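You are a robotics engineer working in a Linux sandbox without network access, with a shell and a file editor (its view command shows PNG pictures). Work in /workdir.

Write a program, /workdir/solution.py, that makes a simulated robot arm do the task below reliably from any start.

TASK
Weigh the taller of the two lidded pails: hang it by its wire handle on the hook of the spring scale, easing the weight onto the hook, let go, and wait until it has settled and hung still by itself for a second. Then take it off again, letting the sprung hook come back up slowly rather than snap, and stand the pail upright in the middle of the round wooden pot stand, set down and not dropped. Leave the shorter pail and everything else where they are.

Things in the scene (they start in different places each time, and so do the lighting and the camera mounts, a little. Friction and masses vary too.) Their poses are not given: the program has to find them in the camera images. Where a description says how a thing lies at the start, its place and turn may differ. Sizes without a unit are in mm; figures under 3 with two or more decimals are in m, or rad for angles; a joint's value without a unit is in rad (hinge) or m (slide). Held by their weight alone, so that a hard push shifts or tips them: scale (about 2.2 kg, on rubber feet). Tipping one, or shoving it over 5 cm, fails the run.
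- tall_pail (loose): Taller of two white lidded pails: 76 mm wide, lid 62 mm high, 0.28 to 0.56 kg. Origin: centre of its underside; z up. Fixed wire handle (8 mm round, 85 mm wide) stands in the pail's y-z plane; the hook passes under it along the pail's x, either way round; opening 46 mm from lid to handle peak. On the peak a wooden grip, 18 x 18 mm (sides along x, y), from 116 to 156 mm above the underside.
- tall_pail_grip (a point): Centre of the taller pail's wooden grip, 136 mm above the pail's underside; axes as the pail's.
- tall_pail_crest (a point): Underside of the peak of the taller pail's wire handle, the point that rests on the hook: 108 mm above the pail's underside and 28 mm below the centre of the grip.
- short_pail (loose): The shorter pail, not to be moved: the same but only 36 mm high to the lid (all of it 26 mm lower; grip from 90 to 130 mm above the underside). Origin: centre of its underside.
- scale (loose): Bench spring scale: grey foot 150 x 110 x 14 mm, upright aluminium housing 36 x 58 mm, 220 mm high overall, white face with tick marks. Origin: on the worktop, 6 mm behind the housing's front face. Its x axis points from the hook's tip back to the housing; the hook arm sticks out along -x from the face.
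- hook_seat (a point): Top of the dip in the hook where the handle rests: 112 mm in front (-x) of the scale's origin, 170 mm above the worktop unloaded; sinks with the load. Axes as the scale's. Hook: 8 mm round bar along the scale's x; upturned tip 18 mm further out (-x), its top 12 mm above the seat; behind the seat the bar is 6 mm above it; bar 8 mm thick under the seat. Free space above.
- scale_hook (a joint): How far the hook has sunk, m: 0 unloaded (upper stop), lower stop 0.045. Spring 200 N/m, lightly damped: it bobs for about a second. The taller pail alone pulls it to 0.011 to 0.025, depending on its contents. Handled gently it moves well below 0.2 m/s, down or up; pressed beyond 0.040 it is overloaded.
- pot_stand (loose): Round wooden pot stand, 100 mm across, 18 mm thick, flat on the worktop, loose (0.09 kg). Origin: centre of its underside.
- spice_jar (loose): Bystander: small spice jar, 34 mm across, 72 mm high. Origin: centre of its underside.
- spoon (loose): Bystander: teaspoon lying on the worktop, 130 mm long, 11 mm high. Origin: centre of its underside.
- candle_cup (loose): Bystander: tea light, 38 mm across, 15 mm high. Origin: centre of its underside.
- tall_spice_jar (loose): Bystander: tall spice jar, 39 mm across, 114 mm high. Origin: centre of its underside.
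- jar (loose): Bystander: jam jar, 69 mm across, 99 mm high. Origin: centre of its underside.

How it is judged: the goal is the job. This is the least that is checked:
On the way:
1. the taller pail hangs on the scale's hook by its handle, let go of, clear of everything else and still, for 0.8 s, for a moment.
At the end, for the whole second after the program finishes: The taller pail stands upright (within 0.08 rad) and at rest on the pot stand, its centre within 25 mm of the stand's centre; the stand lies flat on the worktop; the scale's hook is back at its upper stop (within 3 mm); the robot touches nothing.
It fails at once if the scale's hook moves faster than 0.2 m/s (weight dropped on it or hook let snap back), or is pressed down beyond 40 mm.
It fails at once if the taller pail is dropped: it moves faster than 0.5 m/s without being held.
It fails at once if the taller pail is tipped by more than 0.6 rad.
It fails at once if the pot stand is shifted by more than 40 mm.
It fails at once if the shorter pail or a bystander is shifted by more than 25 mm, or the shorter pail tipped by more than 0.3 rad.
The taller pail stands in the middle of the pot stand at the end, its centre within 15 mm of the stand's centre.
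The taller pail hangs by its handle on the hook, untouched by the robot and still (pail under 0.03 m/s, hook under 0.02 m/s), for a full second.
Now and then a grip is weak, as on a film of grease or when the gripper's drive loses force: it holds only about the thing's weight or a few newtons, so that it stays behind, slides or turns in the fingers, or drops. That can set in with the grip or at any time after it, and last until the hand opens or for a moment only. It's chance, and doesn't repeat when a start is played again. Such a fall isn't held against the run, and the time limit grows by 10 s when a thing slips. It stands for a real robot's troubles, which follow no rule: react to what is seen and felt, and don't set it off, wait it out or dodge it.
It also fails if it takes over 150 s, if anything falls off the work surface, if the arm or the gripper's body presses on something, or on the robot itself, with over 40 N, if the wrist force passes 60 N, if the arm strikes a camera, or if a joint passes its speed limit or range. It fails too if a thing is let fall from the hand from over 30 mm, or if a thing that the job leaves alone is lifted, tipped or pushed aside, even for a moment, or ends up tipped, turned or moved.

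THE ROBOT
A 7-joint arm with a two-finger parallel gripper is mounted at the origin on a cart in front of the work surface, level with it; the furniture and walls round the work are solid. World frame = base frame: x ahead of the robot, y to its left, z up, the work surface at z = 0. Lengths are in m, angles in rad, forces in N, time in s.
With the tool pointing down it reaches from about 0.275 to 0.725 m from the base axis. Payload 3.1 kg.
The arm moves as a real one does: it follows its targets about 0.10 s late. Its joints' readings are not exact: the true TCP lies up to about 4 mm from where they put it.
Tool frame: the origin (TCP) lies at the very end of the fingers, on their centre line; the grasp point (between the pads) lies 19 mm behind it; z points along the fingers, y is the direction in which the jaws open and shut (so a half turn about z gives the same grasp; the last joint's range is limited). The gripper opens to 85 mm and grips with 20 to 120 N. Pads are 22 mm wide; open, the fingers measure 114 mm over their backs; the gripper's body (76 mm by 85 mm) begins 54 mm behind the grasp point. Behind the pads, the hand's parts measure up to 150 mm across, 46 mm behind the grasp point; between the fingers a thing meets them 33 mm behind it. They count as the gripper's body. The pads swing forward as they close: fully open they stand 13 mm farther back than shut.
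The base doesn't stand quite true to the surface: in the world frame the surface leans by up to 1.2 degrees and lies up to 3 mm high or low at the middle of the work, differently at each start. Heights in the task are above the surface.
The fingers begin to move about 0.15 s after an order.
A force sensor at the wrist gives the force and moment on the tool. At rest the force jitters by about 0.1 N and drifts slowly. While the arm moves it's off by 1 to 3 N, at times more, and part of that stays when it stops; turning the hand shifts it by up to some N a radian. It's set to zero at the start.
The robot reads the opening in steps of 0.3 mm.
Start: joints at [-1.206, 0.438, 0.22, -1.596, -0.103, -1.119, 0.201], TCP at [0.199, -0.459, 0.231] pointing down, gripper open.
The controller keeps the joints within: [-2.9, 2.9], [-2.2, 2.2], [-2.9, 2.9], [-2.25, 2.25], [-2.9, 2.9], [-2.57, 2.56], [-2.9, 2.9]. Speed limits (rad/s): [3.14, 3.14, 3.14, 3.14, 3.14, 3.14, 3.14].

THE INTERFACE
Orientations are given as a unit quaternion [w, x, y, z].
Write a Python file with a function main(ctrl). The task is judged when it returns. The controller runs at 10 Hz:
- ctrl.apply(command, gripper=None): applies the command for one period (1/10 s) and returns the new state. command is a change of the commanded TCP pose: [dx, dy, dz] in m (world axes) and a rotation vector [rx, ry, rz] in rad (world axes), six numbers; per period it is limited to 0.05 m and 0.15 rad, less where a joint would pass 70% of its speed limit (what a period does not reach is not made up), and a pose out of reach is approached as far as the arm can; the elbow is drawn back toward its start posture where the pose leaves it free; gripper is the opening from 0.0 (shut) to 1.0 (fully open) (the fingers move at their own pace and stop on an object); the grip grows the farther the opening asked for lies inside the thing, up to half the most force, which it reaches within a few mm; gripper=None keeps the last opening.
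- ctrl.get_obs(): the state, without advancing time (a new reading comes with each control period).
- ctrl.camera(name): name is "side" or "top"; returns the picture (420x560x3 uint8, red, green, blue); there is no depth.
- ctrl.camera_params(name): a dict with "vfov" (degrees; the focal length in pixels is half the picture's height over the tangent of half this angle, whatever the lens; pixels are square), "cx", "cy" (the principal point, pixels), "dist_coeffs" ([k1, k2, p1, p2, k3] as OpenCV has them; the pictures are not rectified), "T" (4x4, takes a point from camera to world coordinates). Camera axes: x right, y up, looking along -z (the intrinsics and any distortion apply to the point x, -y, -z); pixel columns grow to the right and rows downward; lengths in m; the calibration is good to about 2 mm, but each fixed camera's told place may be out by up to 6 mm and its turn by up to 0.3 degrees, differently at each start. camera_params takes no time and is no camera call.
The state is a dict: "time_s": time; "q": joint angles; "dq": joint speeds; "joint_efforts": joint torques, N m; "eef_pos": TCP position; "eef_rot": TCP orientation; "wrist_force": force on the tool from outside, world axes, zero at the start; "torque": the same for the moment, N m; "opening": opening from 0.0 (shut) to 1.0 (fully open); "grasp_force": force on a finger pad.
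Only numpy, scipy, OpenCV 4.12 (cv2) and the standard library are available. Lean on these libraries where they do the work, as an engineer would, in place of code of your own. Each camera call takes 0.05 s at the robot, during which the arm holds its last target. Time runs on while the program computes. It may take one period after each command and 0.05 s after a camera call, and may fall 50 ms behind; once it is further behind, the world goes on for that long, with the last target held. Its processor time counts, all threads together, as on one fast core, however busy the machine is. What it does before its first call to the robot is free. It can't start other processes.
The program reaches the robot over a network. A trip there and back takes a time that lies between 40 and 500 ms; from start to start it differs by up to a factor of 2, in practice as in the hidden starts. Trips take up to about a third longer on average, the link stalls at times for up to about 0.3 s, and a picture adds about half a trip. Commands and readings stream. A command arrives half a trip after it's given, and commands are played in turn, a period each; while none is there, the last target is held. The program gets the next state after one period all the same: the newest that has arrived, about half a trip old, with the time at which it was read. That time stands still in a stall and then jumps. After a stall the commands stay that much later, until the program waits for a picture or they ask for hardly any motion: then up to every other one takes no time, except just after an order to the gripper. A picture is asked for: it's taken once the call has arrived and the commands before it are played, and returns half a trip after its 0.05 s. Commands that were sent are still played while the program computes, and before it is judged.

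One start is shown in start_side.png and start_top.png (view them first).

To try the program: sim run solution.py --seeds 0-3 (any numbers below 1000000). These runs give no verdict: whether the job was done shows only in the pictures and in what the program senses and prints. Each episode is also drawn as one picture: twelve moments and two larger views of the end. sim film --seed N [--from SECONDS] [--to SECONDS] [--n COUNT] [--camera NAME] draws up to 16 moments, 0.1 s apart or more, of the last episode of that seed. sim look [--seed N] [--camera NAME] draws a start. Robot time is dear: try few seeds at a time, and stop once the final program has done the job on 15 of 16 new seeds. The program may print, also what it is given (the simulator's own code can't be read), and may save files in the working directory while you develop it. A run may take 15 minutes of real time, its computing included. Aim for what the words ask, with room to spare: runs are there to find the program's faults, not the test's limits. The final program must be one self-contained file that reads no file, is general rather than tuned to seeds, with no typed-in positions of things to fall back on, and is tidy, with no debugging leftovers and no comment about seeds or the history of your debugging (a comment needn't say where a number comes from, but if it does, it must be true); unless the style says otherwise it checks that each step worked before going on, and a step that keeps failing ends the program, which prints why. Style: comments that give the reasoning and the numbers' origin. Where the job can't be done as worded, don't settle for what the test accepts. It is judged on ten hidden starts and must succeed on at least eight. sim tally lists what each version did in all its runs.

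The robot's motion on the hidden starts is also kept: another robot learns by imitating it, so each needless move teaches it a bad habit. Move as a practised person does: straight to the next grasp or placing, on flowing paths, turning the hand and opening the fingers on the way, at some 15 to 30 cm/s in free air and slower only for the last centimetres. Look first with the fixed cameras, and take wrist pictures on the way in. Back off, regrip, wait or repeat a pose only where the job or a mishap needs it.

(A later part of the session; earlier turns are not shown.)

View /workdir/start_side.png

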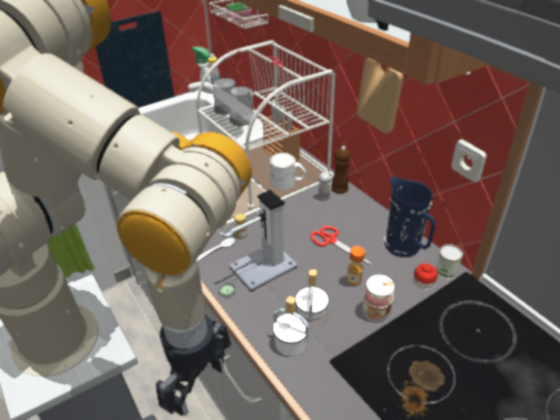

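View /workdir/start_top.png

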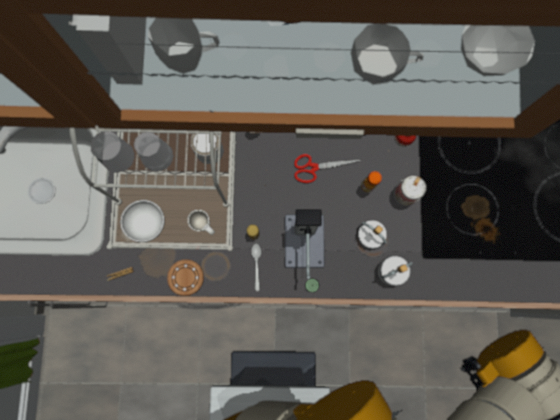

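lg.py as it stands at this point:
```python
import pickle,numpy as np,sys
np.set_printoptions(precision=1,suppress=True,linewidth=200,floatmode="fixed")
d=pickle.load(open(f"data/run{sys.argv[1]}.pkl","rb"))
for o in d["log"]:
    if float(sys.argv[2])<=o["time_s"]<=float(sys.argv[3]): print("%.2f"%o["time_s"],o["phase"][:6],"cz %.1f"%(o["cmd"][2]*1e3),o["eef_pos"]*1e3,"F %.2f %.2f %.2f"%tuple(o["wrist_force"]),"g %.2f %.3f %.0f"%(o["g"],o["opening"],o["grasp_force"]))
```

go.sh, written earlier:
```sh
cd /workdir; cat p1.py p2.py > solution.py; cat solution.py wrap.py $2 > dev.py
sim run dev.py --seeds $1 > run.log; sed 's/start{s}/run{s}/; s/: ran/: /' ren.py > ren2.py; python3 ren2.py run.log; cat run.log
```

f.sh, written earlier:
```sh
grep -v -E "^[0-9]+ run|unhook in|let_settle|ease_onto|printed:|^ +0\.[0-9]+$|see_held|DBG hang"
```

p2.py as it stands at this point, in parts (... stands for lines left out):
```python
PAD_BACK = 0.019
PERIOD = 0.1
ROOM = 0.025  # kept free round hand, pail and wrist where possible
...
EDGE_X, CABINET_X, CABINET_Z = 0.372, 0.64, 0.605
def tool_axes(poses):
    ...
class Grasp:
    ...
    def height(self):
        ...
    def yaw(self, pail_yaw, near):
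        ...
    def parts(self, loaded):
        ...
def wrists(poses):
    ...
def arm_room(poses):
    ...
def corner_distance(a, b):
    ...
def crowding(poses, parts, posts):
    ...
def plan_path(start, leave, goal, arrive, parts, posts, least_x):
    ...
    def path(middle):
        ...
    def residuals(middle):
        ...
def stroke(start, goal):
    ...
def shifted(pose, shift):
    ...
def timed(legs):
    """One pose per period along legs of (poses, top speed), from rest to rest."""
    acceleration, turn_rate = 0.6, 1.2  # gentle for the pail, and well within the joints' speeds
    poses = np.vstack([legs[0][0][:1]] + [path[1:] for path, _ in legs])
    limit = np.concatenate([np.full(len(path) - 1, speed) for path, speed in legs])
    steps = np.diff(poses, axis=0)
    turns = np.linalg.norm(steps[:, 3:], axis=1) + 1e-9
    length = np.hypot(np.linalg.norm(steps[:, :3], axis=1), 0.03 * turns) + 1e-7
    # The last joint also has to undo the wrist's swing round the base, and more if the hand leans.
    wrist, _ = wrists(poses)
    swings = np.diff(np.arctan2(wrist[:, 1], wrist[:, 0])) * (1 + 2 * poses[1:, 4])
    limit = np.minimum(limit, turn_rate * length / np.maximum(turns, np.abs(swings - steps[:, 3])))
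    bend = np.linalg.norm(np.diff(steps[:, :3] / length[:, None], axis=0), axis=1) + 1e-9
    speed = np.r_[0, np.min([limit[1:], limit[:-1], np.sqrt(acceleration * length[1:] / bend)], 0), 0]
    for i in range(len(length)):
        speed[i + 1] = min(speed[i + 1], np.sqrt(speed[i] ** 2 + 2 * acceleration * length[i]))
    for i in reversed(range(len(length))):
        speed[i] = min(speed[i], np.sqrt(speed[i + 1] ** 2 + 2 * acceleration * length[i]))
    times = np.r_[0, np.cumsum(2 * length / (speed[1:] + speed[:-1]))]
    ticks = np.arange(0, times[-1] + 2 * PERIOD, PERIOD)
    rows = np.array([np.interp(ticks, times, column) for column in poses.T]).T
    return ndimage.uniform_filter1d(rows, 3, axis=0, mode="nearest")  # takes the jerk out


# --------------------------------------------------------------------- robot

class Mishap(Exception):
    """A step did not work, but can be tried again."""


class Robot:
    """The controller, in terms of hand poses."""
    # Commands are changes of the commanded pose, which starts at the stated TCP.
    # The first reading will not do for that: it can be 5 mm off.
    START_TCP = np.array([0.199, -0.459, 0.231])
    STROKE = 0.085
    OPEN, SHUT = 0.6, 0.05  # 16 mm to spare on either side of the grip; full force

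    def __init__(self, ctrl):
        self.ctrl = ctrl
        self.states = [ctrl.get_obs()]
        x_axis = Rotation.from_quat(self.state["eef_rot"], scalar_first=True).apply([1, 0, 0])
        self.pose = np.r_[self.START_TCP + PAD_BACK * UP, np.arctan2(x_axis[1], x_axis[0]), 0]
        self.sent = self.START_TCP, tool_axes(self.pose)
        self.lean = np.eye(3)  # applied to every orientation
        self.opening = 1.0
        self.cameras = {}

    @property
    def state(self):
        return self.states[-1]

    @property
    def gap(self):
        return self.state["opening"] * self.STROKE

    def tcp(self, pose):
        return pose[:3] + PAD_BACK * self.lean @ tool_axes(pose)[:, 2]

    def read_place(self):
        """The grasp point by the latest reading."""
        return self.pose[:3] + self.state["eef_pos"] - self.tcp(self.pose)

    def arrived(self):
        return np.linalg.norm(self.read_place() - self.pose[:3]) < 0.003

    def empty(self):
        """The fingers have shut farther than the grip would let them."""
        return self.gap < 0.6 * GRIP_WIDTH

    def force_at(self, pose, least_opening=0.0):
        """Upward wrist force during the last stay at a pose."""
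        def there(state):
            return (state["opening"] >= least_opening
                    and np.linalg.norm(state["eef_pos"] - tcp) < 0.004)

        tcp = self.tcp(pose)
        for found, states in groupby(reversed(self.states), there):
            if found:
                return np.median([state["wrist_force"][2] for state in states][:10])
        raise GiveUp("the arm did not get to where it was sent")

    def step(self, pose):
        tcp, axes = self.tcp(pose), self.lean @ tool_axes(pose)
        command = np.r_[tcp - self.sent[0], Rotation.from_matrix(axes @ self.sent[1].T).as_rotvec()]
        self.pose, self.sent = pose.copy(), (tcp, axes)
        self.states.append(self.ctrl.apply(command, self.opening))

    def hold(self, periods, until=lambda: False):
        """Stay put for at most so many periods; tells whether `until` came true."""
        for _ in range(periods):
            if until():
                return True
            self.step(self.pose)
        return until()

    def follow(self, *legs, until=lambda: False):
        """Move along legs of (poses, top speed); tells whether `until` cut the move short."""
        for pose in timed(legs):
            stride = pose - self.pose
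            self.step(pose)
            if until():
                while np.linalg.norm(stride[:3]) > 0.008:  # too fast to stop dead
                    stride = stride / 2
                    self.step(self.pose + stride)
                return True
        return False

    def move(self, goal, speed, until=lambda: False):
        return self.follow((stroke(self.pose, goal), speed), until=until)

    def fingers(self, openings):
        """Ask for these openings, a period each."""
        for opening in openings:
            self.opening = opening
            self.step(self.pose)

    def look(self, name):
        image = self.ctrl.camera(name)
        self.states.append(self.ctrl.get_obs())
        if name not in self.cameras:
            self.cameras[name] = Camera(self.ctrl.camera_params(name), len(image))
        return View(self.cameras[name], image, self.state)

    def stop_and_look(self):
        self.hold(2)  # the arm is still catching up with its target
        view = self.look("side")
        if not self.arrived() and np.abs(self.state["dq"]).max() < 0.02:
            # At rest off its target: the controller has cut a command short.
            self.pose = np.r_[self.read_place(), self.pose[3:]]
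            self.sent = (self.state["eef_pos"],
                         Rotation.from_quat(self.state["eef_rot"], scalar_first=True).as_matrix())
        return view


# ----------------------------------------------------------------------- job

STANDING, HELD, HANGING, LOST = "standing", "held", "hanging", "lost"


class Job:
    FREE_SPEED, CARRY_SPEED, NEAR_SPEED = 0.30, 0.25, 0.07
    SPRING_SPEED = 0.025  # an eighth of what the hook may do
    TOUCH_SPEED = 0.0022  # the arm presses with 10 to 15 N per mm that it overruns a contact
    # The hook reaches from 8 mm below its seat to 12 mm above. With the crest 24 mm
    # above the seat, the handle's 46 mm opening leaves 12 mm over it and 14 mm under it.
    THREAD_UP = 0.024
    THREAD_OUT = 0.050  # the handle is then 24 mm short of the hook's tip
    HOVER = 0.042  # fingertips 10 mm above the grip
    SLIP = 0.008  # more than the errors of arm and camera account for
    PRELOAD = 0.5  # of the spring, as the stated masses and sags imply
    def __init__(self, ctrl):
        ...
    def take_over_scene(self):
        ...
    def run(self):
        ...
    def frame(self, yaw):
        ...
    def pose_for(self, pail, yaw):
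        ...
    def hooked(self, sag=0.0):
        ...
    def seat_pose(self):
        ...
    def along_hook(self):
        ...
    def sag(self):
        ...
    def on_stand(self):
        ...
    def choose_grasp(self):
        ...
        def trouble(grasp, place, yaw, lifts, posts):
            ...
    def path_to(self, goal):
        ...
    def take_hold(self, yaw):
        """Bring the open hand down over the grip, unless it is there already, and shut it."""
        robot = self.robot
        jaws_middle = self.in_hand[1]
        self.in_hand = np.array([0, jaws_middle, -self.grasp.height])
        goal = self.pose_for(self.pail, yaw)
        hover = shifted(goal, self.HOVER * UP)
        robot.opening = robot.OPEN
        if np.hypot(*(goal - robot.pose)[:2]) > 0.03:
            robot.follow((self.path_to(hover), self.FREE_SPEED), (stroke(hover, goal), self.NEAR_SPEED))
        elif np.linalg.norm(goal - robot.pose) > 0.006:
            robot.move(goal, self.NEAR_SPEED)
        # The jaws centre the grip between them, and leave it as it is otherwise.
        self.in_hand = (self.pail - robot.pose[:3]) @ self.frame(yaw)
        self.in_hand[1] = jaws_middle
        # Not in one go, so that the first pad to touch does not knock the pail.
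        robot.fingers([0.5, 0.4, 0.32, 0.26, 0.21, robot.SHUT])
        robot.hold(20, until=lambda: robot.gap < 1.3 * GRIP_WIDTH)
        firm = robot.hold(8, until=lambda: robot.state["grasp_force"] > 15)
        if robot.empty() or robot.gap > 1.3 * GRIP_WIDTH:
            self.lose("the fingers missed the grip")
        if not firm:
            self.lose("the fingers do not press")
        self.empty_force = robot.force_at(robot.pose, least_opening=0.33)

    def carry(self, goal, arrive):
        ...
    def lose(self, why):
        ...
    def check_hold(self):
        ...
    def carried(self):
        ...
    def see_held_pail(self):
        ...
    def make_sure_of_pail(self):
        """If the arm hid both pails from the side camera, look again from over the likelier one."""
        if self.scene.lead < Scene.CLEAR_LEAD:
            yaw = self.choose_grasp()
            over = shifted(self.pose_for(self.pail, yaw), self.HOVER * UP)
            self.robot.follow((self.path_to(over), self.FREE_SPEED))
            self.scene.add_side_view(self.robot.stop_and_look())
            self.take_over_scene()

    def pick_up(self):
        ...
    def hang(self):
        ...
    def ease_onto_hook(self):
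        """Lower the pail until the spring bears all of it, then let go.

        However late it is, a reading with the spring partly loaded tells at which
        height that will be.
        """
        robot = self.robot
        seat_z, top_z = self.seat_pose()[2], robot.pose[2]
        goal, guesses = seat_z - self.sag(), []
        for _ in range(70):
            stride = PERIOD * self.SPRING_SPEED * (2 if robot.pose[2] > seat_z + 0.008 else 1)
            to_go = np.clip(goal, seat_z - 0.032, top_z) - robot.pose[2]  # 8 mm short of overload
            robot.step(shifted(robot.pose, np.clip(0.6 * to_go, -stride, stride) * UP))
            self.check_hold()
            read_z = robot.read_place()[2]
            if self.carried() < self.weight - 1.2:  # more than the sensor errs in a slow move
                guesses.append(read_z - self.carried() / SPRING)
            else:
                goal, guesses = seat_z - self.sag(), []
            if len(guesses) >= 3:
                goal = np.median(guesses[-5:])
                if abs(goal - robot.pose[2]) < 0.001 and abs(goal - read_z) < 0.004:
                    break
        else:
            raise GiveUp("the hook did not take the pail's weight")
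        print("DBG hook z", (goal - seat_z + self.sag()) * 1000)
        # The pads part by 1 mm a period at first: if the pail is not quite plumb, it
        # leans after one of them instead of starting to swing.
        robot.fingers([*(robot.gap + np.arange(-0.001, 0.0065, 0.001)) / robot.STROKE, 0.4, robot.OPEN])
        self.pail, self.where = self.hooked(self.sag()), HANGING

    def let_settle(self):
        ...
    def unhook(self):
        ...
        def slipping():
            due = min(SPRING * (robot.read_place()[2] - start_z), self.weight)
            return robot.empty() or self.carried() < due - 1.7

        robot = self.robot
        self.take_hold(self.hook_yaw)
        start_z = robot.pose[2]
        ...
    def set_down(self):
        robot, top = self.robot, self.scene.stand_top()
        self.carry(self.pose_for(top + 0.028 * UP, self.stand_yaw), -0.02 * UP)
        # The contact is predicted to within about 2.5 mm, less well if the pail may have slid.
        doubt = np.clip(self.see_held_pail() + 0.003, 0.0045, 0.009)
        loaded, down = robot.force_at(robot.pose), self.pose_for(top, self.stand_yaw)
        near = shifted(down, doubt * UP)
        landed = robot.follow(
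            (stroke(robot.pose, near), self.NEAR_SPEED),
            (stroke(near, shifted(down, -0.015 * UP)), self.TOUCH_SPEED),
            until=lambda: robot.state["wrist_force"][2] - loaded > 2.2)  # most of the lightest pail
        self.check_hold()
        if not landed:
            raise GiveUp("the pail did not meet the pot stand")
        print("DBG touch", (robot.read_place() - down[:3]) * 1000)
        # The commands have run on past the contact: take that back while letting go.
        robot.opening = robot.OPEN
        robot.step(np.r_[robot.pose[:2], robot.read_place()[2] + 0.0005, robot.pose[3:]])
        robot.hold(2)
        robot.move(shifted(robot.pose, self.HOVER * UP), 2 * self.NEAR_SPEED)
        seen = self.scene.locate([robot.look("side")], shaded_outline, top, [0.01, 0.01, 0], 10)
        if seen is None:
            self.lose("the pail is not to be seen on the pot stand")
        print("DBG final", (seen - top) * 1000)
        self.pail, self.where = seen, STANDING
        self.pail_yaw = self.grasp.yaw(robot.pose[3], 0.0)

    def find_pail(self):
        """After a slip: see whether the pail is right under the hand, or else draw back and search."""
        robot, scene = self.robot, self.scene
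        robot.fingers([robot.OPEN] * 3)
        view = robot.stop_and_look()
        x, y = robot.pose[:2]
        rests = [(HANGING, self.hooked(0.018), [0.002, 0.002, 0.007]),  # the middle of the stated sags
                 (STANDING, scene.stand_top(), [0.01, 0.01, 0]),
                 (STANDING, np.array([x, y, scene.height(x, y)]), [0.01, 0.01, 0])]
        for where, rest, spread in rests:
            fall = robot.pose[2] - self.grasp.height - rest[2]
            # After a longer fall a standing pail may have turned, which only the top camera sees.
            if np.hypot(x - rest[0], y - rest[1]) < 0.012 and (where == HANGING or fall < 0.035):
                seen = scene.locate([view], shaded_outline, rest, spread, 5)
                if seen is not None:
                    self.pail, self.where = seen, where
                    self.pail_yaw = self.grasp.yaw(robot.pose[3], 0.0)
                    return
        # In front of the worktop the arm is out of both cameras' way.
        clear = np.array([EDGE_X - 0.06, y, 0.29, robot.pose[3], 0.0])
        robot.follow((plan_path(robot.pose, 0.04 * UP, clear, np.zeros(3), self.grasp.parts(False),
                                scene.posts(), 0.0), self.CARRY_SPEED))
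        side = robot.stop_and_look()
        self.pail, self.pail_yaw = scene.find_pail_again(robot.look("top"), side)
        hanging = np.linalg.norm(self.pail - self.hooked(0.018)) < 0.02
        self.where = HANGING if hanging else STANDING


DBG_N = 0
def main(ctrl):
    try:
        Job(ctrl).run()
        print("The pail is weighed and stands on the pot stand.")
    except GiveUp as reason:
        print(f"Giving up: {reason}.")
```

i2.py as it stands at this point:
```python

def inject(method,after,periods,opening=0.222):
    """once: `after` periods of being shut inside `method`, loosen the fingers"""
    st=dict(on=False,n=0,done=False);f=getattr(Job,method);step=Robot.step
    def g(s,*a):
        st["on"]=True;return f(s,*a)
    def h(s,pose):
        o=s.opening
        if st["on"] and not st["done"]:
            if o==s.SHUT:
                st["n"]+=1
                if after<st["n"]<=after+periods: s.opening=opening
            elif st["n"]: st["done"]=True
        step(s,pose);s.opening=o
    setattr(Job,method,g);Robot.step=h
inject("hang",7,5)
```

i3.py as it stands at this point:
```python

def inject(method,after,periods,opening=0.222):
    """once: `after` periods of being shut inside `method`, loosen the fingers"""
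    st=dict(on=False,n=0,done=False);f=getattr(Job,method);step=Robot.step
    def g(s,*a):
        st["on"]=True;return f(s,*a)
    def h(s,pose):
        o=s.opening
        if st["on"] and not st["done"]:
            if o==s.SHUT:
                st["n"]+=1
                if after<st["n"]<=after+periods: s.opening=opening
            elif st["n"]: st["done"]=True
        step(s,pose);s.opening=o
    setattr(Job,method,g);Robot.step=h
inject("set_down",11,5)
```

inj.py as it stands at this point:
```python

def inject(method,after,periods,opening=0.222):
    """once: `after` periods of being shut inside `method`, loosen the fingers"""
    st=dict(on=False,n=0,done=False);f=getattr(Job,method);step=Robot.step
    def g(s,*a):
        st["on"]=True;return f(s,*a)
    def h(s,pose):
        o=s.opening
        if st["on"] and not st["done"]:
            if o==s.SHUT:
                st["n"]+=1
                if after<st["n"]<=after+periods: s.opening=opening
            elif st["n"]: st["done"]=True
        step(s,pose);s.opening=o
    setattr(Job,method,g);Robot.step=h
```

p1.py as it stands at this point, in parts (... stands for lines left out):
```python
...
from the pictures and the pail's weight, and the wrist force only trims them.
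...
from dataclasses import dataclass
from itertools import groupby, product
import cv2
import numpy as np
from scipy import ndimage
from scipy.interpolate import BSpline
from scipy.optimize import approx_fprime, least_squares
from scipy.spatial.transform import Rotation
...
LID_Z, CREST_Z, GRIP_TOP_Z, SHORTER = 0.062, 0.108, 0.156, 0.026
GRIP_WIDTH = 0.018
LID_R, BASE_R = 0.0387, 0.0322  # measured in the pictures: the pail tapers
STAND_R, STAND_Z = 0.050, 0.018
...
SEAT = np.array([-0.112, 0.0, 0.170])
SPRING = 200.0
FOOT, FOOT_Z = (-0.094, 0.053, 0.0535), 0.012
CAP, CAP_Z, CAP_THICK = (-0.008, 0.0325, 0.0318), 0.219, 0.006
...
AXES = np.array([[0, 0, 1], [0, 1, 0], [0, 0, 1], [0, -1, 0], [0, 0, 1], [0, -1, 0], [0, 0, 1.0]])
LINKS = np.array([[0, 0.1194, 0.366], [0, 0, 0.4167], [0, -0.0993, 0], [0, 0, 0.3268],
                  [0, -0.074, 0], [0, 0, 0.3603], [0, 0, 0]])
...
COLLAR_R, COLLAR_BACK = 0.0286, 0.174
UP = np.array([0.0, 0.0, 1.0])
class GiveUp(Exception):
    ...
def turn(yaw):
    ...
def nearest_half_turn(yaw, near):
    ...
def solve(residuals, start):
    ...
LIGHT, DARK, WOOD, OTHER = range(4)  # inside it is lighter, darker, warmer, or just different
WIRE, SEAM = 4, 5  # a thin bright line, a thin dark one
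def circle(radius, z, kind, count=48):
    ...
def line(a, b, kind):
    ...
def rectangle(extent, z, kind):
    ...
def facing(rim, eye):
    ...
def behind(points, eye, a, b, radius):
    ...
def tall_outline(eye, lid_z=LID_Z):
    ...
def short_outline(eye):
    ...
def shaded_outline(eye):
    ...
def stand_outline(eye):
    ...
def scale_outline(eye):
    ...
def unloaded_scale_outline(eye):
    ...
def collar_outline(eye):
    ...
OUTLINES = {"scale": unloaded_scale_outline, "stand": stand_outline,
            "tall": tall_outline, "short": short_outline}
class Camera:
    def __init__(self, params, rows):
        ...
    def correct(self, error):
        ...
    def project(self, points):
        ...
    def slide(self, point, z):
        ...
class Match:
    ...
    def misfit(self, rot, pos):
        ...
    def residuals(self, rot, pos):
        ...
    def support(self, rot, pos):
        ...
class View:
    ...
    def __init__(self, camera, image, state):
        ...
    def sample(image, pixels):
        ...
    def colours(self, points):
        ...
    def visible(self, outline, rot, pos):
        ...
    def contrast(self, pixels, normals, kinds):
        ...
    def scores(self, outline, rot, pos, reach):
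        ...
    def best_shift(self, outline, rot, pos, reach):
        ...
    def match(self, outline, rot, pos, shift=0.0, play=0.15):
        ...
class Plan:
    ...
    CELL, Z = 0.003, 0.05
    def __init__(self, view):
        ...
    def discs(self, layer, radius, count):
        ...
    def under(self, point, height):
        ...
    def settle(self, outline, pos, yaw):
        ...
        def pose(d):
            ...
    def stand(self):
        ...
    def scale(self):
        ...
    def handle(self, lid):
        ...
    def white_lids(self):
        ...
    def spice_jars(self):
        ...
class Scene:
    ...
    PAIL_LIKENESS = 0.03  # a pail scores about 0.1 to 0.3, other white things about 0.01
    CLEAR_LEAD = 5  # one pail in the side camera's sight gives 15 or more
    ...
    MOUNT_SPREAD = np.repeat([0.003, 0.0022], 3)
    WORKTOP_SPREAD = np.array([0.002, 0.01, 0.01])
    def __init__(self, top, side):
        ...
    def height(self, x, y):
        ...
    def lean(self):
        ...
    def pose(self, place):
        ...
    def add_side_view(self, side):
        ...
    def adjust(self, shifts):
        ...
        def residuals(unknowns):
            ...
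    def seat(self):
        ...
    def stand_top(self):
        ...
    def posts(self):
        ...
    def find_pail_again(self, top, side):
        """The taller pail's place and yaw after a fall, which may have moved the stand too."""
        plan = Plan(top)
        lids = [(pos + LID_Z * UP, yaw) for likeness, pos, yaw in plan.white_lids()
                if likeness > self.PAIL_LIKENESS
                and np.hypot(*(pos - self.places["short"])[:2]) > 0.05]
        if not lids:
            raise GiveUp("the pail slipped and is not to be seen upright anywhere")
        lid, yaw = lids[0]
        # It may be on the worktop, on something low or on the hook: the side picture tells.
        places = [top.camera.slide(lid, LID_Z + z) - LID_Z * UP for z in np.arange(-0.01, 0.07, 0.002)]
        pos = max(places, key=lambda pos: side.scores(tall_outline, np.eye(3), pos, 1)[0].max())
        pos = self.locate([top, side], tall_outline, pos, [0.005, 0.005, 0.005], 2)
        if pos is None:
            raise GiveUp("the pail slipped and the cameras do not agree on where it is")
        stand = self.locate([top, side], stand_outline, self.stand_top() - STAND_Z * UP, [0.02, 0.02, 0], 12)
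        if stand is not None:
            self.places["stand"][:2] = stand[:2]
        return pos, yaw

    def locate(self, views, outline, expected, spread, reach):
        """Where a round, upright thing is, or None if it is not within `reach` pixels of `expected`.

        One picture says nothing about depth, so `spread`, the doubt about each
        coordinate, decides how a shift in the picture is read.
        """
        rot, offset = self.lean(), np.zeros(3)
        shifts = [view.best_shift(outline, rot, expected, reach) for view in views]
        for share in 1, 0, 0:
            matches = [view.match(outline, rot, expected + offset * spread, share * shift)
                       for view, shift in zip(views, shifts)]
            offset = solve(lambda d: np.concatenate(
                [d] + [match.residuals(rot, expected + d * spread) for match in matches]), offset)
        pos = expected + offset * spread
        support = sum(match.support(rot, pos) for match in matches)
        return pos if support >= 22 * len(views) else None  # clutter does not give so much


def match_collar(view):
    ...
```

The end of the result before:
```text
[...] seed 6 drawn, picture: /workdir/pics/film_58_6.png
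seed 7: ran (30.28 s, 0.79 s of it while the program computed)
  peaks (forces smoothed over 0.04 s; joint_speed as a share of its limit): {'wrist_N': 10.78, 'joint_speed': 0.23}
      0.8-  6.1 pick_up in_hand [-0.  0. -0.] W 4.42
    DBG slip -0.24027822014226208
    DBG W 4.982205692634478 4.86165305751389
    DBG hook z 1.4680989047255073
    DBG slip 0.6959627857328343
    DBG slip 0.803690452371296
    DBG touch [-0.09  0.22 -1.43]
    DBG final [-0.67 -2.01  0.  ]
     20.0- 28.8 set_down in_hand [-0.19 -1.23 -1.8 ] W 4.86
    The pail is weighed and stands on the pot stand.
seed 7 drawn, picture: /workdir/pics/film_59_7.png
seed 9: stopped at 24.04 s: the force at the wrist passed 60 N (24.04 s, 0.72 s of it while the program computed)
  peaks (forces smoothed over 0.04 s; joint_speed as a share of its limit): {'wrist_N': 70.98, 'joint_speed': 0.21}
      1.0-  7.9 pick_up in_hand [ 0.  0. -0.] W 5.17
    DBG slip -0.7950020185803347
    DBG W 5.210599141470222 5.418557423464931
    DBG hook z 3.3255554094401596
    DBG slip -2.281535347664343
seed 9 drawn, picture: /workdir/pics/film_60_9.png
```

```bash
cd /workdir; sim film --seed 9 --from 22.5 --to 24.1 --n 8; ls data/run9.pkl; python3 lg.py 9 22.5 25; python3 lg.py 7 7 8.3;  python3 lg.py 6 22.5 25.5
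```

```text
picture: /workdir/pics/part_0_9.png
data/run9.pkl
22.58 set_do cz 194.0 [539.5 -87.2 210.3] F 0.90 -0.07 -5.71 g 0.05 0.201 59
22.68 set_do cz 189.0 [527.2 -90.0 210.5] F -0.66 -0.28 -6.38 g 0.05 0.201 59
22.77 set_do cz 187.5 [517.1 -91.9 210.5] F -0.81 0.37 -5.29 g 0.05 0.201 59
22.86 set_do cz 186.7 [507.4 -94.7 209.1] F -1.05 0.06 -4.83 g 0.05 0.201 59
22.98 set_do cz 182.9 [ 499.6 -100.2  203.3] F -0.39 1.54 -6.24 g 0.22 0.201 59
23.09 set_do cz 177.3 [ 494.7 -109.5  197.3] F -1.05 -0.34 -4.07 g 0.22 0.201 59
23.18 set_do cz 172.3 [ 490.9 -119.0  192.3] F -0.64 -0.20 -6.03 g 0.22 0.201 59
23.29 set_do cz 170.4 [ 484.8 -130.7  188.9] F -0.37 0.04 -6.35 g 0.22 0.201 59
23.35 set_do cz 169.9 [ 482.3 -136.4  188.1] F -0.77 -0.81 -5.90 g 0.22 0.201 59
23.43 see_he cz 169.9 [ 479.8 -142.7  186.2] F -0.66 -0.22 -4.98 g 0.05 0.201 59
23.59 see_he cz 169.9 [ 477.7 -147.0  178.5] F 0.82 0.74 0.84 g 0.05 0.222 0
7.03 pick_u cz 173.9 [ 568.1 -314.6  157.3] F -1.47 0.01 -4.50 g 0.22 0.210 59
7.12 pick_u cz 176.7 [ 564.5 -294.6  163.1] F -1.21 0.16 -5.06 g 0.22 0.210 59
7.22 pick_u cz 179.2 [ 561.9 -273.3  168.4] F 0.44 -0.30 -4.60 g 0.22 0.210 59
7.33 pick_u cz 181.5 [ 554.5 -245.0  172.8] F 0.89 0.47 -5.07 g 0.22 0.216 39
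7.42 pick_u cz 184.0 [ 545.9 -223.9  175.7] F 0.12 -0.19 -5.30 g 0.05 0.222 22
7.53 pick_u cz 186.8 [ 533.4 -202.8  178.7] F 0.15 0.08 -4.83 g 0.05 0.222 22
7.62 pick_u cz 190.4 [ 518.0 -183.6  181.5] F 0.79 1.36 -5.51 g 0.05 0.222 22
7.69 pick_u cz 194.6 [ 506.5 -171.9  183.3] F 0.30 1.82 -5.82 g 0.05 0.222 22
7.83 pick_u cz 199.0 [ 480.6 -148.3  186.9] F 0.12 0.33 -6.30 g 0.05 0.219 32
7.91 pick_u cz 202.7 [ 467.2 -135.6  189.0] F -0.54 0.30 -5.26 g 0.05 0.210 59
8.02 pick_u cz 204.9 [ 450.7 -116.1  192.6] F -1.20 -0.34 -4.38 g 0.05 0.210 59
8.12 pick_u cz 205.9 [440.2 -96.7 196.6] F -1.32 0.29 -5.51 g 0.05 0.210 59
8.23 pick_u cz 206.1 [435.7 -73.8 202.0] F -0.04 0.28 -5.41 g 0.05 0.210 59
23.04 unhook cz 171.6 [524.3 -54.3 171.9] F -0.67 -0.14 0.15 g 0.50 0.600 0
23.12 unhook cz 171.6 [524.3 -54.3 171.9] F -0.63 0.00 -0.15 g 0.40 0.600 0
23.31 unhook cz 171.6 [524.2 -54.1 171.8] F -0.98 -0.25 0.01 g 0.32 0.600 0
23.43 unhook cz 171.6 [524.2 -54.1 171.8] F -0.90 -0.25 0.02 g 0.26 0.600 0
23.50 unhook cz 171.6 [524.2 -54.1 171.8] F -1.14 -0.09 0.07 g 0.21 0.600 0
23.62 unhook cz 171.6 [524.2 -54.1 171.8] F -0.85 -0.17 -0.18 g 0.05 0.600 0
23.72 unhook cz 171.6 [524.2 -54.1 171.8] F -0.97 -0.21 0.24 g 0.05 0.573 0
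23.82 unhook cz 171.6 [524.2 -54.1 171.8] F -0.89 -0.21 0.24 g 0.05 0.471 0
23.91 unhook cz 171.6 [524.2 -54.1 171.8] F -0.83 -0.17 -0.00 g 0.05 0.384 0
24.01 unhook cz 171.6 [524.6 -54.1 172.0] F -0.49 -0.01 0.10 g 0.05 0.303 0
24.12 unhook cz 171.6 [524.6 -54.1 172.0] F -0.84 -0.18 0.10 g 0.05 0.231 0
24.22 unhook cz 171.6 [524.6 -53.9 172.0] F -0.84 0.23 0.19 g 0.05 0.201 59
24.31 unhook cz 172.0 [524.6 -54.0 172.0] F -0.70 0.62 -0.04 g 0.22 0.201 58
24.43 unhook cz 172.9 [524.6 -54.0 172.0] F -0.88 0.47 -0.03 g 0.22 0.201 59
24.49 unhook cz 174.7 [524.6 -54.0 172.0] F -0.80 0.32 0.10 g 0.22 0.201 59
24.59 unhook cz 177.0 [524.6 -54.0 172.0] F -0.68 0.17 0.04 g 0.22 0.201 59
24.71 unhook cz 179.5 [524.6 -54.0 172.0] F -0.82 0.45 0.37 g 0.22 0.201 59
24.76 unhook cz 182.0 [524.6 -54.0 172.0] F -0.68 0.66 0.08 g 0.22 0.201 59
24.90 unhook cz 184.5 [524.5 -54.3 172.1] F -0.50 0.70 0.12 g 0.22 0.201 59
24.98 unhook cz 187.0 [524.5 -54.5 172.1] F -0.70 -0.44 0.13 g 0.22 0.222 0
25.07 unhook cz 189.5 [524.5 -54.4 172.1] F -0.72 0.19 0.13 g 0.22 0.222 0
25.21 unhook cz 192.0 [525.4 -54.8 174.8] F -0.47 0.19 0.44 g 0.22 0.222 0
25.31 unhook cz 194.5 [524.9 -54.8 177.3] F -0.58 -0.17 0.36 g 0.22 0.222 0
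25.37 unhook cz 197.0 [524.7 -54.9 178.8] F -0.60 0.14 0.26 g 0.22 0.222 0
25.43 unhook cz 199.5 [524.5 -55.0 180.3] F -0.55 0.54 -0.05 g 0.22 0.222 0
```

```bash
cd /workdir; python3 - <<'E'
s=open("p2.py").read()
a="        self.carry(self.pose_for(top + 0.028 * UP, self.stand_yaw), -0.02 * UP)"
assert a in s
s=s.replace(a,"        # Stop higher than the pail can have slid in the fingers, and look before going on.\n        self.carry(self.pose_for(top + self.HOVER * UP, self.stand_yaw), -0.01 * UP)")
open("p2.py","w").write(s)
E
sed -i 's/opening=0.222/opening=0.25/' inj.py
(cat inj.py; echo 'inject("hang",7,5)') > i2.py
(cat inj.py; echo 'inject("set_down",11,5)') > i3.py
(cat inj.py; echo 'inject("set_down",13,5)') > i4.py
bash go.sh 7 i2.py | bash f.sh; bash go.sh 9 i3.py | bash f.sh;  bash go.sh 14 i4.py | bash f.sh
```

```text
seed 7: ran (38.58 s, 0.94 s of it while the program computed)
  peaks (forces smoothed over 0.04 s; joint_speed as a share of its limit): {'wrist_N': 11.78, 'joint_speed': 0.27}
      0.8-  6.0 pick_up in_hand [-0.  0. -0.] W 1.54
    Trying again: the pail slipped out of the hand.
      7.1- 11.1 find_pail in_hand [-0.  0. -0.] W 1.54
     11.1- 15.8 pick_up in_hand [0. 0. 0.] W 4.29
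    DBG slip -0.30976783993941215
    DBG W 4.779459859548847 4.794156878022256
    DBG hook z 0.35704583312946503
    DBG slip 3.278335338929239
    DBG slip 0.2494259333132992
    DBG touch [-0.07  0.23  0.8 ]
    DBG final [ 0.02 -2.51  0.  ]
     29.2- 37.1 set_down in_hand [-0.27 -2.32 -3.21] W 4.79
    The pail is weighed and stands on the pot stand.
seed 7 drawn, picture: /workdir/pics/film_61_7.png
seed 9: ran (29.98 s, 0.97 s of it while the program computed)
  peaks (forces smoothed over 0.04 s; joint_speed as a share of its limit): {'wrist_N': 6.55, 'joint_speed': 0.21}
      1.0-  8.0 pick_up in_hand [ 0.  0. -0.] W 4.91
    DBG slip -0.7016081832098148
    DBG W 5.153056318125068 5.473069230942267
    DBG hook z 2.484413438434859
    DBG slip -2.1326522547185784
    Trying again: the pail slipped out of the hand.
     24.1- 28.3 find_pail in_hand [-1.79  3.16 -1.5 ] W 5.47
    The pail is weighed and stands on the pot stand.
seed 9 drawn, picture: /workdir/pics/film_62_9.png
seed 14: ran (32.61 s, 0.93 s of it while the program computed)
  peaks (forces smoothed over 0.04 s; joint_speed as a share of its limit): {'wrist_N': 6.34, 'joint_speed': 0.34}
      1.3-  8.0 pick_up in_hand [0. 0. 0.] W 4.46
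    DBG slip -1.7753997652135145
    DBG W 4.9942554097352625 4.876768625720057
    DBG hook z 2.124440838868761
    DBG slip 3.3152037943683794
    Trying again: the pail slipped out of the hand.
    Giving up: the pail slipped and is not to be seen upright anywhere.
seed 14 drawn, picture: /workdir/pics/film_63_14.png
```

```bash
cd /workdir; python3 lg.py 7 5.0 6.6; python3 - <<'E'
import pickle,numpy as np,cv2
r=[]
for s in (7,9,14):
    P=[p for p in pickle.load(open(f"data/run{s}.pkl","rb"))["pics"] if p[3]=="find_pail"][-2:];r.append(np.vstack([p[1] for p in P]))
cv2.imwrite("pics/z.png",np.hstack(r)[...,::-1])
E
```

View /workdir/pics/z.png

```text
5.03 pick_u cz 116.5 [ 569.5 -340.7  116.7] F -0.16 -0.24 0.04 g 0.05 0.261 0
5.11 pick_u cz 116.5 [ 569.6 -340.8  116.8] F -0.54 -0.81 0.68 g 0.05 0.219 34
5.23 pick_u cz 117.5 [ 569.8 -340.7  116.9] F -0.73 -0.18 1.16 g 0.05 0.204 58
5.33 pick_u cz 120.7 [ 569.9 -340.7  116.9] F -1.14 -0.21 1.13 g 0.05 0.201 60
5.42 pick_u cz 124.7 [ 569.9 -340.7  116.8] F -0.95 0.23 2.58 g 0.05 0.204 48
5.52 pick_u cz 127.7 [ 569.9 -340.7  116.8] F -0.76 -0.19 1.55 g 0.05 0.204 42
5.63 pick_u cz 128.5 [ 570.0 -340.5  116.9] F -0.95 -0.43 -2.98 g 0.05 0.204 42
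5.73 pick_u cz 128.5 [ 570.8 -340.1  117.7] F -0.22 -0.23 -2.56 g 0.05 0.204 41
5.83 pick_u cz 128.5 [ 569.5 -339.4  119.2] F -0.79 -0.29 -3.50 g 0.05 0.204 39
5.92 pick_u cz 128.5 [ 569.8 -339.7  123.6] F -0.36 0.43 -2.76 g 0.05 0.204 33
6.02 pick_u cz 128.5 [ 570.4 -340.1  127.2] F -0.09 0.57 -1.65 g 0.05 0.204 29
6.12 pick_u cz 129.9 [ 570.2 -340.3  128.1] F -0.28 0.37 -2.23 g 0.05 0.201 41
6.23 pick_u cz 133.7 [ 569.9 -340.3  128.3] F -0.39 0.76 -2.79 g 0.05 0.201 41
6.33 pick_u cz 140.9 [ 569.9 -340.5  128.6] F -0.07 0.61 -2.88 g 0.05 0.201 41
6.42 pick_u cz 149.4 [ 569.9 -340.6  128.8] F -0.18 0.73 -2.85 g 0.05 0.201 41
6.51 pick_u cz 157.4 [ 569.8 -340.5  129.1] F -0.29 0.33 -2.90 g 0.05 0.201 41
```

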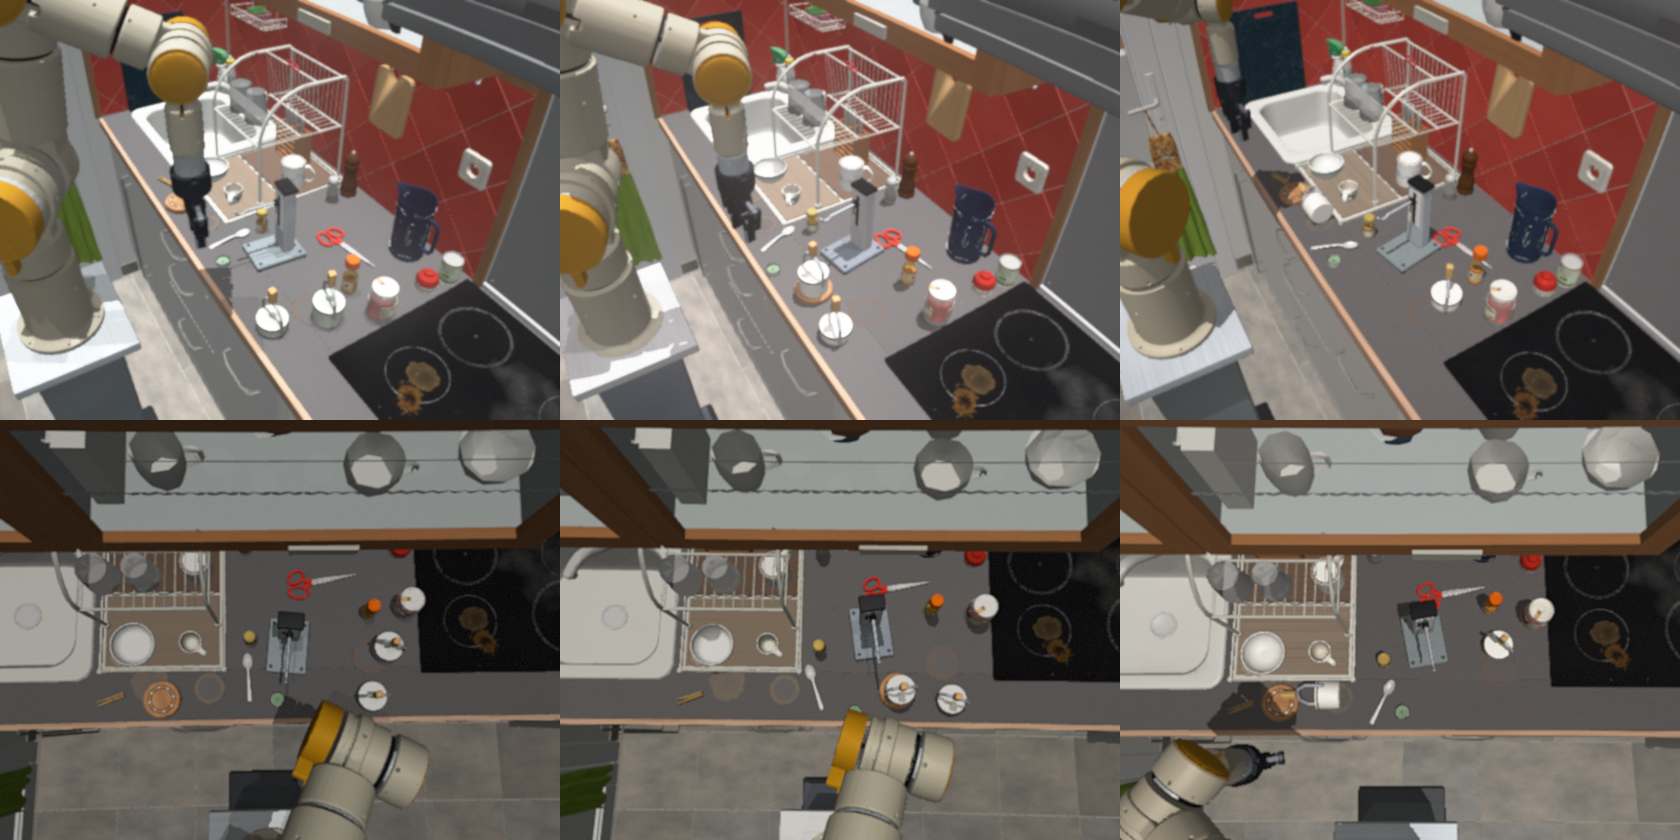

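```bash
cd /workdir; cat > thr.py <<'E'
import pickle,numpy as np,glob,solution as S
for s in (0,1,2,3,5,10,20,21,23,30,34,40,41,42,43,44,45):
    d=pickle.load(open(f"data/run{s}.pkl","rb"));L=d["log"]
    C={c:S.Camera(d[c+"_p"],420) for c in("top","side")};V=[S.View(C[n],im,o) for n,im,o,p in d["pics"]];sc=S.Scene(V[0],V[1])
    sup=[];o=S.Match.support
    def f(m,*a): r=o(m,*a);sup.append(r);return 99
    S.Match.support=f
    def ev(v,e,sp,r): p=sc.locate([v],S.shaded_outline,e,sp,r);return "%d/%d"%(sup[-1],v.scores(S.shaded_outline,sc.lean(),p,0)[0].max())
    T=[ev(v,v.state["eef_pos"]-[0,0,.128+.042*(v is V[-1])],[.002,.002,.02],13) for v in V[2:4]+V[-3:]]
    F=[ev(V[2],sc.stand_top(),[.01,.01,0],10),ev(V[-1],sc.seat()-[0,0,.126],[.002,.002,.007],10),ev(V[-1],sc.pose(sc.places["tall"])[1],[.01,.01,0],5)]
    S.Match.support=o
    i=[k for k,x in enumerate(L) if x["phase"]=="unhook"];U=L[i[0]:i[-1]+1];z=np.array([x["eef_pos"][2] for x in U]);fz=np.array([x["wrist_force"][2] for x in U]);e=np.median(fz[:7]);W=e-np.median(fz[-6:])
    sh=np.minimum(200*(z-z[10]-.003),W)-(e-fz)
    print(s,T,F,"shortfall %.2f"%np.convolve(sh[10:],np.ones(3)/3,"valid").max(),"W %.2f"%W)
E
OMP_NUM_THREADS=1 python3 thr.py
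```

```text
0 ['69/48', '81/57', '71/49', '72/57', '78/58'] ['19/25', '15/16', '9/15'] shortfall 0.08 W 5.27
1 ['66/59', '69/59', '66/50', '59/59', '63/67'] ['21/27', '17/16', '16/15'] shortfall 0.06 W 3.97
2 ['67/53', '80/65', '63/48', '61/53', '74/61'] ['39/33', '21/20', '9/10'] shortfall 0.11 W 4.25
3 ['66/49', '48/46', '67/51', '61/49', '65/59'] ['34/27', '14/14', '9/14'] shortfall 0.17 W 4.69
5 ['68/49', '65/52', '61/49', '73/56', '69/62'] ['31/32', '19/23', '18/12'] shortfall 0.06 W 3.60
10 ['78/68', '63/56', '62/58', '69/58', '74/67'] ['27/23', '15/13', '10/12'] shortfall 0.20 W 5.71
20 ['81/68', '84/65', '69/61', '85/67', '79/63'] ['25/31', '19/16', '5/6'] shortfall -0.16 W 3.27
21 ['60/53', '64/60', '65/51', '67/54', '65/58'] ['16/15', '23/17', '11/12'] shortfall 0.08 W 3.29
23 ['65/58', '69/60', '63/53', '70/67', '67/72'] ['25/28', '0/0', '4/6'] shortfall -0.07 W 3.96
30 ['70/71', '80/70', '69/70', '63/70', '66/70'] ['20/22', '16/15', '18/15'] shortfall 0.22 W 3.36
34 ['71/51', '60/41', '60/49', '72/55', '78/62'] ['26/22', '19/18', '18/15'] shortfall -0.07 W 3.40
40 ['75/52', '65/54', '65/47', '76/64', '71/65'] ['22/21', '15/16', '11/12'] shortfall 0.20 W 3.79
41 ['67/45', '65/47', '71/48', '77/52', '66/57'] ['37/18', '18/18', '8/6'] shortfall 0.01 W 5.22
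42 ['59/48', '67/57', '62/46', '72/59', '62/62'] ['24/27', '14/9', '14/11'] shortfall 0.08 W 3.89
43 ['77/68', '76/64', '75/65', '79/68', '63/61'] ['23/23', '19/18', '13/13'] shortfall 0.03 W 4.33
44 ['65/54', '58/46', '61/55', '64/56', '78/65'] ['16/24', '18/15', '7/7'] shortfall 0.04 W 4.74
45 ['73/68', '65/61', '63/64', '60/69', '62/73'] ['18/24', '13/13', '14/15'] shortfall 0.04 W 2.80
```

```bash
cd /workdir; python3 - <<'E'
def rep(a,b):
    global s
    assert a in s,a
    s=s.replace(a,b)
s=open("p1.py").read()
rep("        return pos if support >= 22 * len(views) else None  # clutter does not give so much","        samples = sum(len(outline(view.camera.eye - pos)) for view in views)\n        return pos if support > 0.44 * samples else None  # clutter gave up to 0.4, a pail 0.5 to 0.9")
rep('''"""The taller pail's place and yaw after a fall, which may have moved the stand too."""''','''"""The taller pail's place and yaw after a fall, or None. The stand may have moved too."""''')
rep('raise GiveUp("the pail slipped and is not to be seen upright anywhere")','return None')
rep('raise GiveUp("the pail slipped and the cameras do not agree on where it is")','return None')
open("p1.py","w").write(s)
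s=open("p2.py").read()
rep("0.30, 0.25, 0.07","0.30, 0.20, 0.07")
rep('''    def fingers(self, openings):
        """Ask for these openings, a period each."""
        for opening in openings:
            self.opening = opening
            self.step(self.pose)''','''    def fingers(self, openings, goal=None):
        """Ask for these openings, a period each, while closing in on a pose a few mm away."""
        for opening in openings:
            self.opening = opening
            self.step(self.pose if goal is None else self.pose + 0.6 * (goal - self.pose))''')
rep('''        jaws_middle = self.in_hand[1]
        self.in_hand = np.array([0, jaws_middle, -self.grasp.height])''','''        # The jaws will centre the grip where they did before, if that has been seen.
        self.in_hand = np.array([0, self.in_hand[1], -self.grasp.height])''')
a=s.index("        # The jaws centre the grip between");b=s.index("        # Not in one go")
s=s[:a]+s[b:]
rep("0.21, robot.SHUT])","0.21, robot.SHUT], goal)");rep("robot.pose) > 0.006:","robot.pose) > 0.008:")
rep('''            due = min(SPRING * (robot.read_place()[2] - start_z), self.weight)
            return robot.empty() or self.carried() < due - 1.7

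        robot = self.robot
        self.take_hold(self.hook_yaw)
''','''            # The hand must take over the weight as fast as the spring gives it up,
            # give or take 3 mm and the sensor's error.
            due = min(SPRING * (robot.read_place()[2] - start_z - 0.003), self.weight)
            shortfalls.append(due - self.carried())
            return robot.empty() or np.mean(shortfalls[-3:]) > 1.0

        robot, shortfalls = self.robot, []
        loaded = self.empty_force - self.weight
        self.take_hold(self.hook_yaw)
        self.weight = self.empty_force - loaded  # now that the empty hand has been felt here
''')
rep('''            else:
                goal, guesses = seat_z - self.sag(), []
''','''            elif abs(goal - read_z) < 0.002:  # the hook is lower than it looked
                goal, guesses = goal - 0.006, []
''')
rep('''        seat_z, top_z = self.seat_pose()[2], robot.pose[2]
        goal, guesses = seat_z - self.sag(), []''','''        seat_z = self.seat_pose()[2]
        goal, guesses = seat_z - self.sag(), []
        lowest, highest = goal - 0.014, robot.pose[2]  # not enough to overload the hook''')
rep("np.clip(goal, seat_z - 0.032, top_z) - robot.pose[2]  # 8 mm short of overload","np.clip(goal, lowest, highest) - robot.pose[2]")
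rep("            if len(guesses) >= 3:","            else:\n                guesses = []\n            if len(guesses) >= 3:")
a=s.index("        # In front of the worktop the arm");b=s.index("DBG_N = 0")
s=s[:a]+'''        self.search()

    def search(self):
        """Look from in front of the worktop, out of both cameras' way."""
        robot, scene = self.robot, self.scene
        first = np.array([EDGE_X - 0.06, robot.pose[1], 0.29])
        for spot in first, turn(0.5) @ first:  # from the second, the arm's shadow falls elsewhere
            bearing = np.arctan2(spot[1], spot[0])
            clear = np.r_[spot, np.clip(robot.pose[3], bearing - 2, bearing + 2), 0.0]
            robot.follow((plan_path(robot.pose, 0.04 * UP, clear, np.zeros(3), self.grasp.parts(False),
                                    scene.posts(), 0.0), self.FREE_SPEED))
            side = robot.stop_and_look()
            found = scene.find_pail_again(robot.look("top"), side)
            if found:
                self.pail, self.pail_yaw = found
                hanging = np.linalg.norm(self.pail - self.hooked(self.USUAL_SAG)) < 0.02
                self.where = HANGING if hanging else STANDING
                return
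        raise GiveUp("the pail has fallen and is not to be seen upright anywhere")


'''+s[b:]
rep("self.hooked(0.018), [0.002, 0.002, 0.007]),  # the middle of the stated sags","self.hooked(self.USUAL_SAG), [0.002, 0.002, 0.007]),")
rep("    PRELOAD = 0.5 ","    USUAL_SAG = 0.018  # the middle of the stated range\n    PRELOAD = 0.5 ")
rep("            self.robot.follow((self.path_to(over)","            self.robot.opening = self.robot.OPEN\n            self.robot.follow((self.path_to(over)")
rep('''        Job(ctrl).run()
        print("The pail is weighed and stands on the pot stand.")''','''        job = Job(ctrl)
        job.run()
        off = np.hypot(*(job.pail - job.scene.stand_top())[:2])
        print(f"The pail ({job.weight / 9.81:.2f} kg by the wrist) has hung still on the scale "
              f"and stands {1000 * off:.0f} mm from the middle of the pot stand.")''')
open("p2.py","w").write(s)
E
(cat inj.py; echo 'Scene.CLEAR_LEAD=1000;inject("set_down",0,4)') > i2.py
(cat inj.py; echo 'inject("hang",8,5)') > i3.py
bash go.sh 13 i2.py | bash f.sh; bash go.sh 17 i3.py | bash f.sh;  bash go.sh 46-47 | bash f.sh
```

```text
seed 13: ran (43.06 s, 1.23 s of it while the program computed)
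  peaks (forces smoothed over 0.04 s; joint_speed as a share of its limit): {'wrist_N': 11.35, 'joint_speed': 0.36}
      5.8-  9.0 pick_up in_hand [0. 0. 0.] W 3.04
    DBG slip -0.7521248909524852
    DBG W 3.2010130441628224 3.4636069402632366
    DBG hook z 1.6065567623501955
    DBG slip 0.21238056529213067
    Trying again: the pail slipped out of the hand.
     24.0- 28.0 find_pail in_hand [-0.12  0.96 -0.06] W 2.84
    DBG slip 2.3671720516397765
    DBG slip 0.3123019065095142
    DBG touch [-0.49 -0.02  1.16]
    DBG final [0.55 1.13 0.  ]
     34.6- 41.6 set_down in_hand [-3.79  0.62 -0.81] W 2.93
    The pail (0.30 kg by the wrist) has hung still on the scale and stands 1 mm from the middle of the pot stand.
seed 13 drawn, picture: /workdir/pics/film_64_13.png
seed 17: ran (18.72 s, 1.0 s of it while the program computed)
  peaks (forces smoothed over 0.04 s; joint_speed as a share of its limit): {'wrist_N': 4.45, 'joint_speed': 0.26}
      1.2-  7.0 pick_up in_hand [0. 0. 0.] W 3.16
    Trying again: the pail slipped out of the hand.
    Giving up: the pail has fallen and is not to be seen upright anywhere.
seed 17 drawn, picture: /workdir/pics/film_65_17.png
seed 46: ran (38.01 s, 0.86 s of it while the program computed)
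  peaks (forces smoothed over 0.04 s; joint_speed as a share of its limit): {'wrist_N': 15.52, 'joint_speed': 0.2}
    Trying again: the pail stayed behind.
      8.3-  9.8 find_pail in_hand [0. 0. 0.] W 1.27
      9.8- 12.8 pick_up in_hand [0. 0. 0.] W 2.85
    DBG slip -1.3366153758795214
    DBG W 3.5289265807223087 3.3544505959115094
    DBG hook z -0.37768067783864984
    DBG slip 2.8375798633841347
    DBG slip -1.439027632421555
    DBG touch [-0.22  0.14 -0.26]
    DBG final [-1.09 -1.34  0.  ]
     27.1- 36.4 set_down in_hand [ 0.01 -1.94 -0.44] W 3.61
    The pail (0.37 kg by the wrist) has hung still on the scale and stands 2 mm from the middle of the pot stand.
seed 47: ran (32.5 s, 0.88 s of it while the program computed)
  peaks (forces smoothed over 0.04 s; joint_speed as a share of its limit): {'wrist_N': 13.87, 'joint_speed': 0.36}
      1.1-  8.7 pick_up in_hand [0. 0. 0.] W 2.8
    DBG slip -2.3701136150283824
    DBG W 2.6013328194147785 2.9834173483948354
    DBG hook z -0.5562369116475716
    DBG slip 1.4799020036027621
    DBG slip -0.14531016294525023
    DBG touch [-0.05  0.12 -1.07]
    DBG final [-0.17 -1.76  0.  ]
     22.0- 31.0 set_down in_hand [-2.22  0.16 -0.39] W 2.75
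    The pail (0.28 kg by the wrist) has hung still on the scale and stands 2 mm from the middle of the pot stand.
seed 46 drawn, picture: /workdir/pics/film_67_46.png
seed 47 drawn, picture: /workdir/pics/film_67_47.png
```

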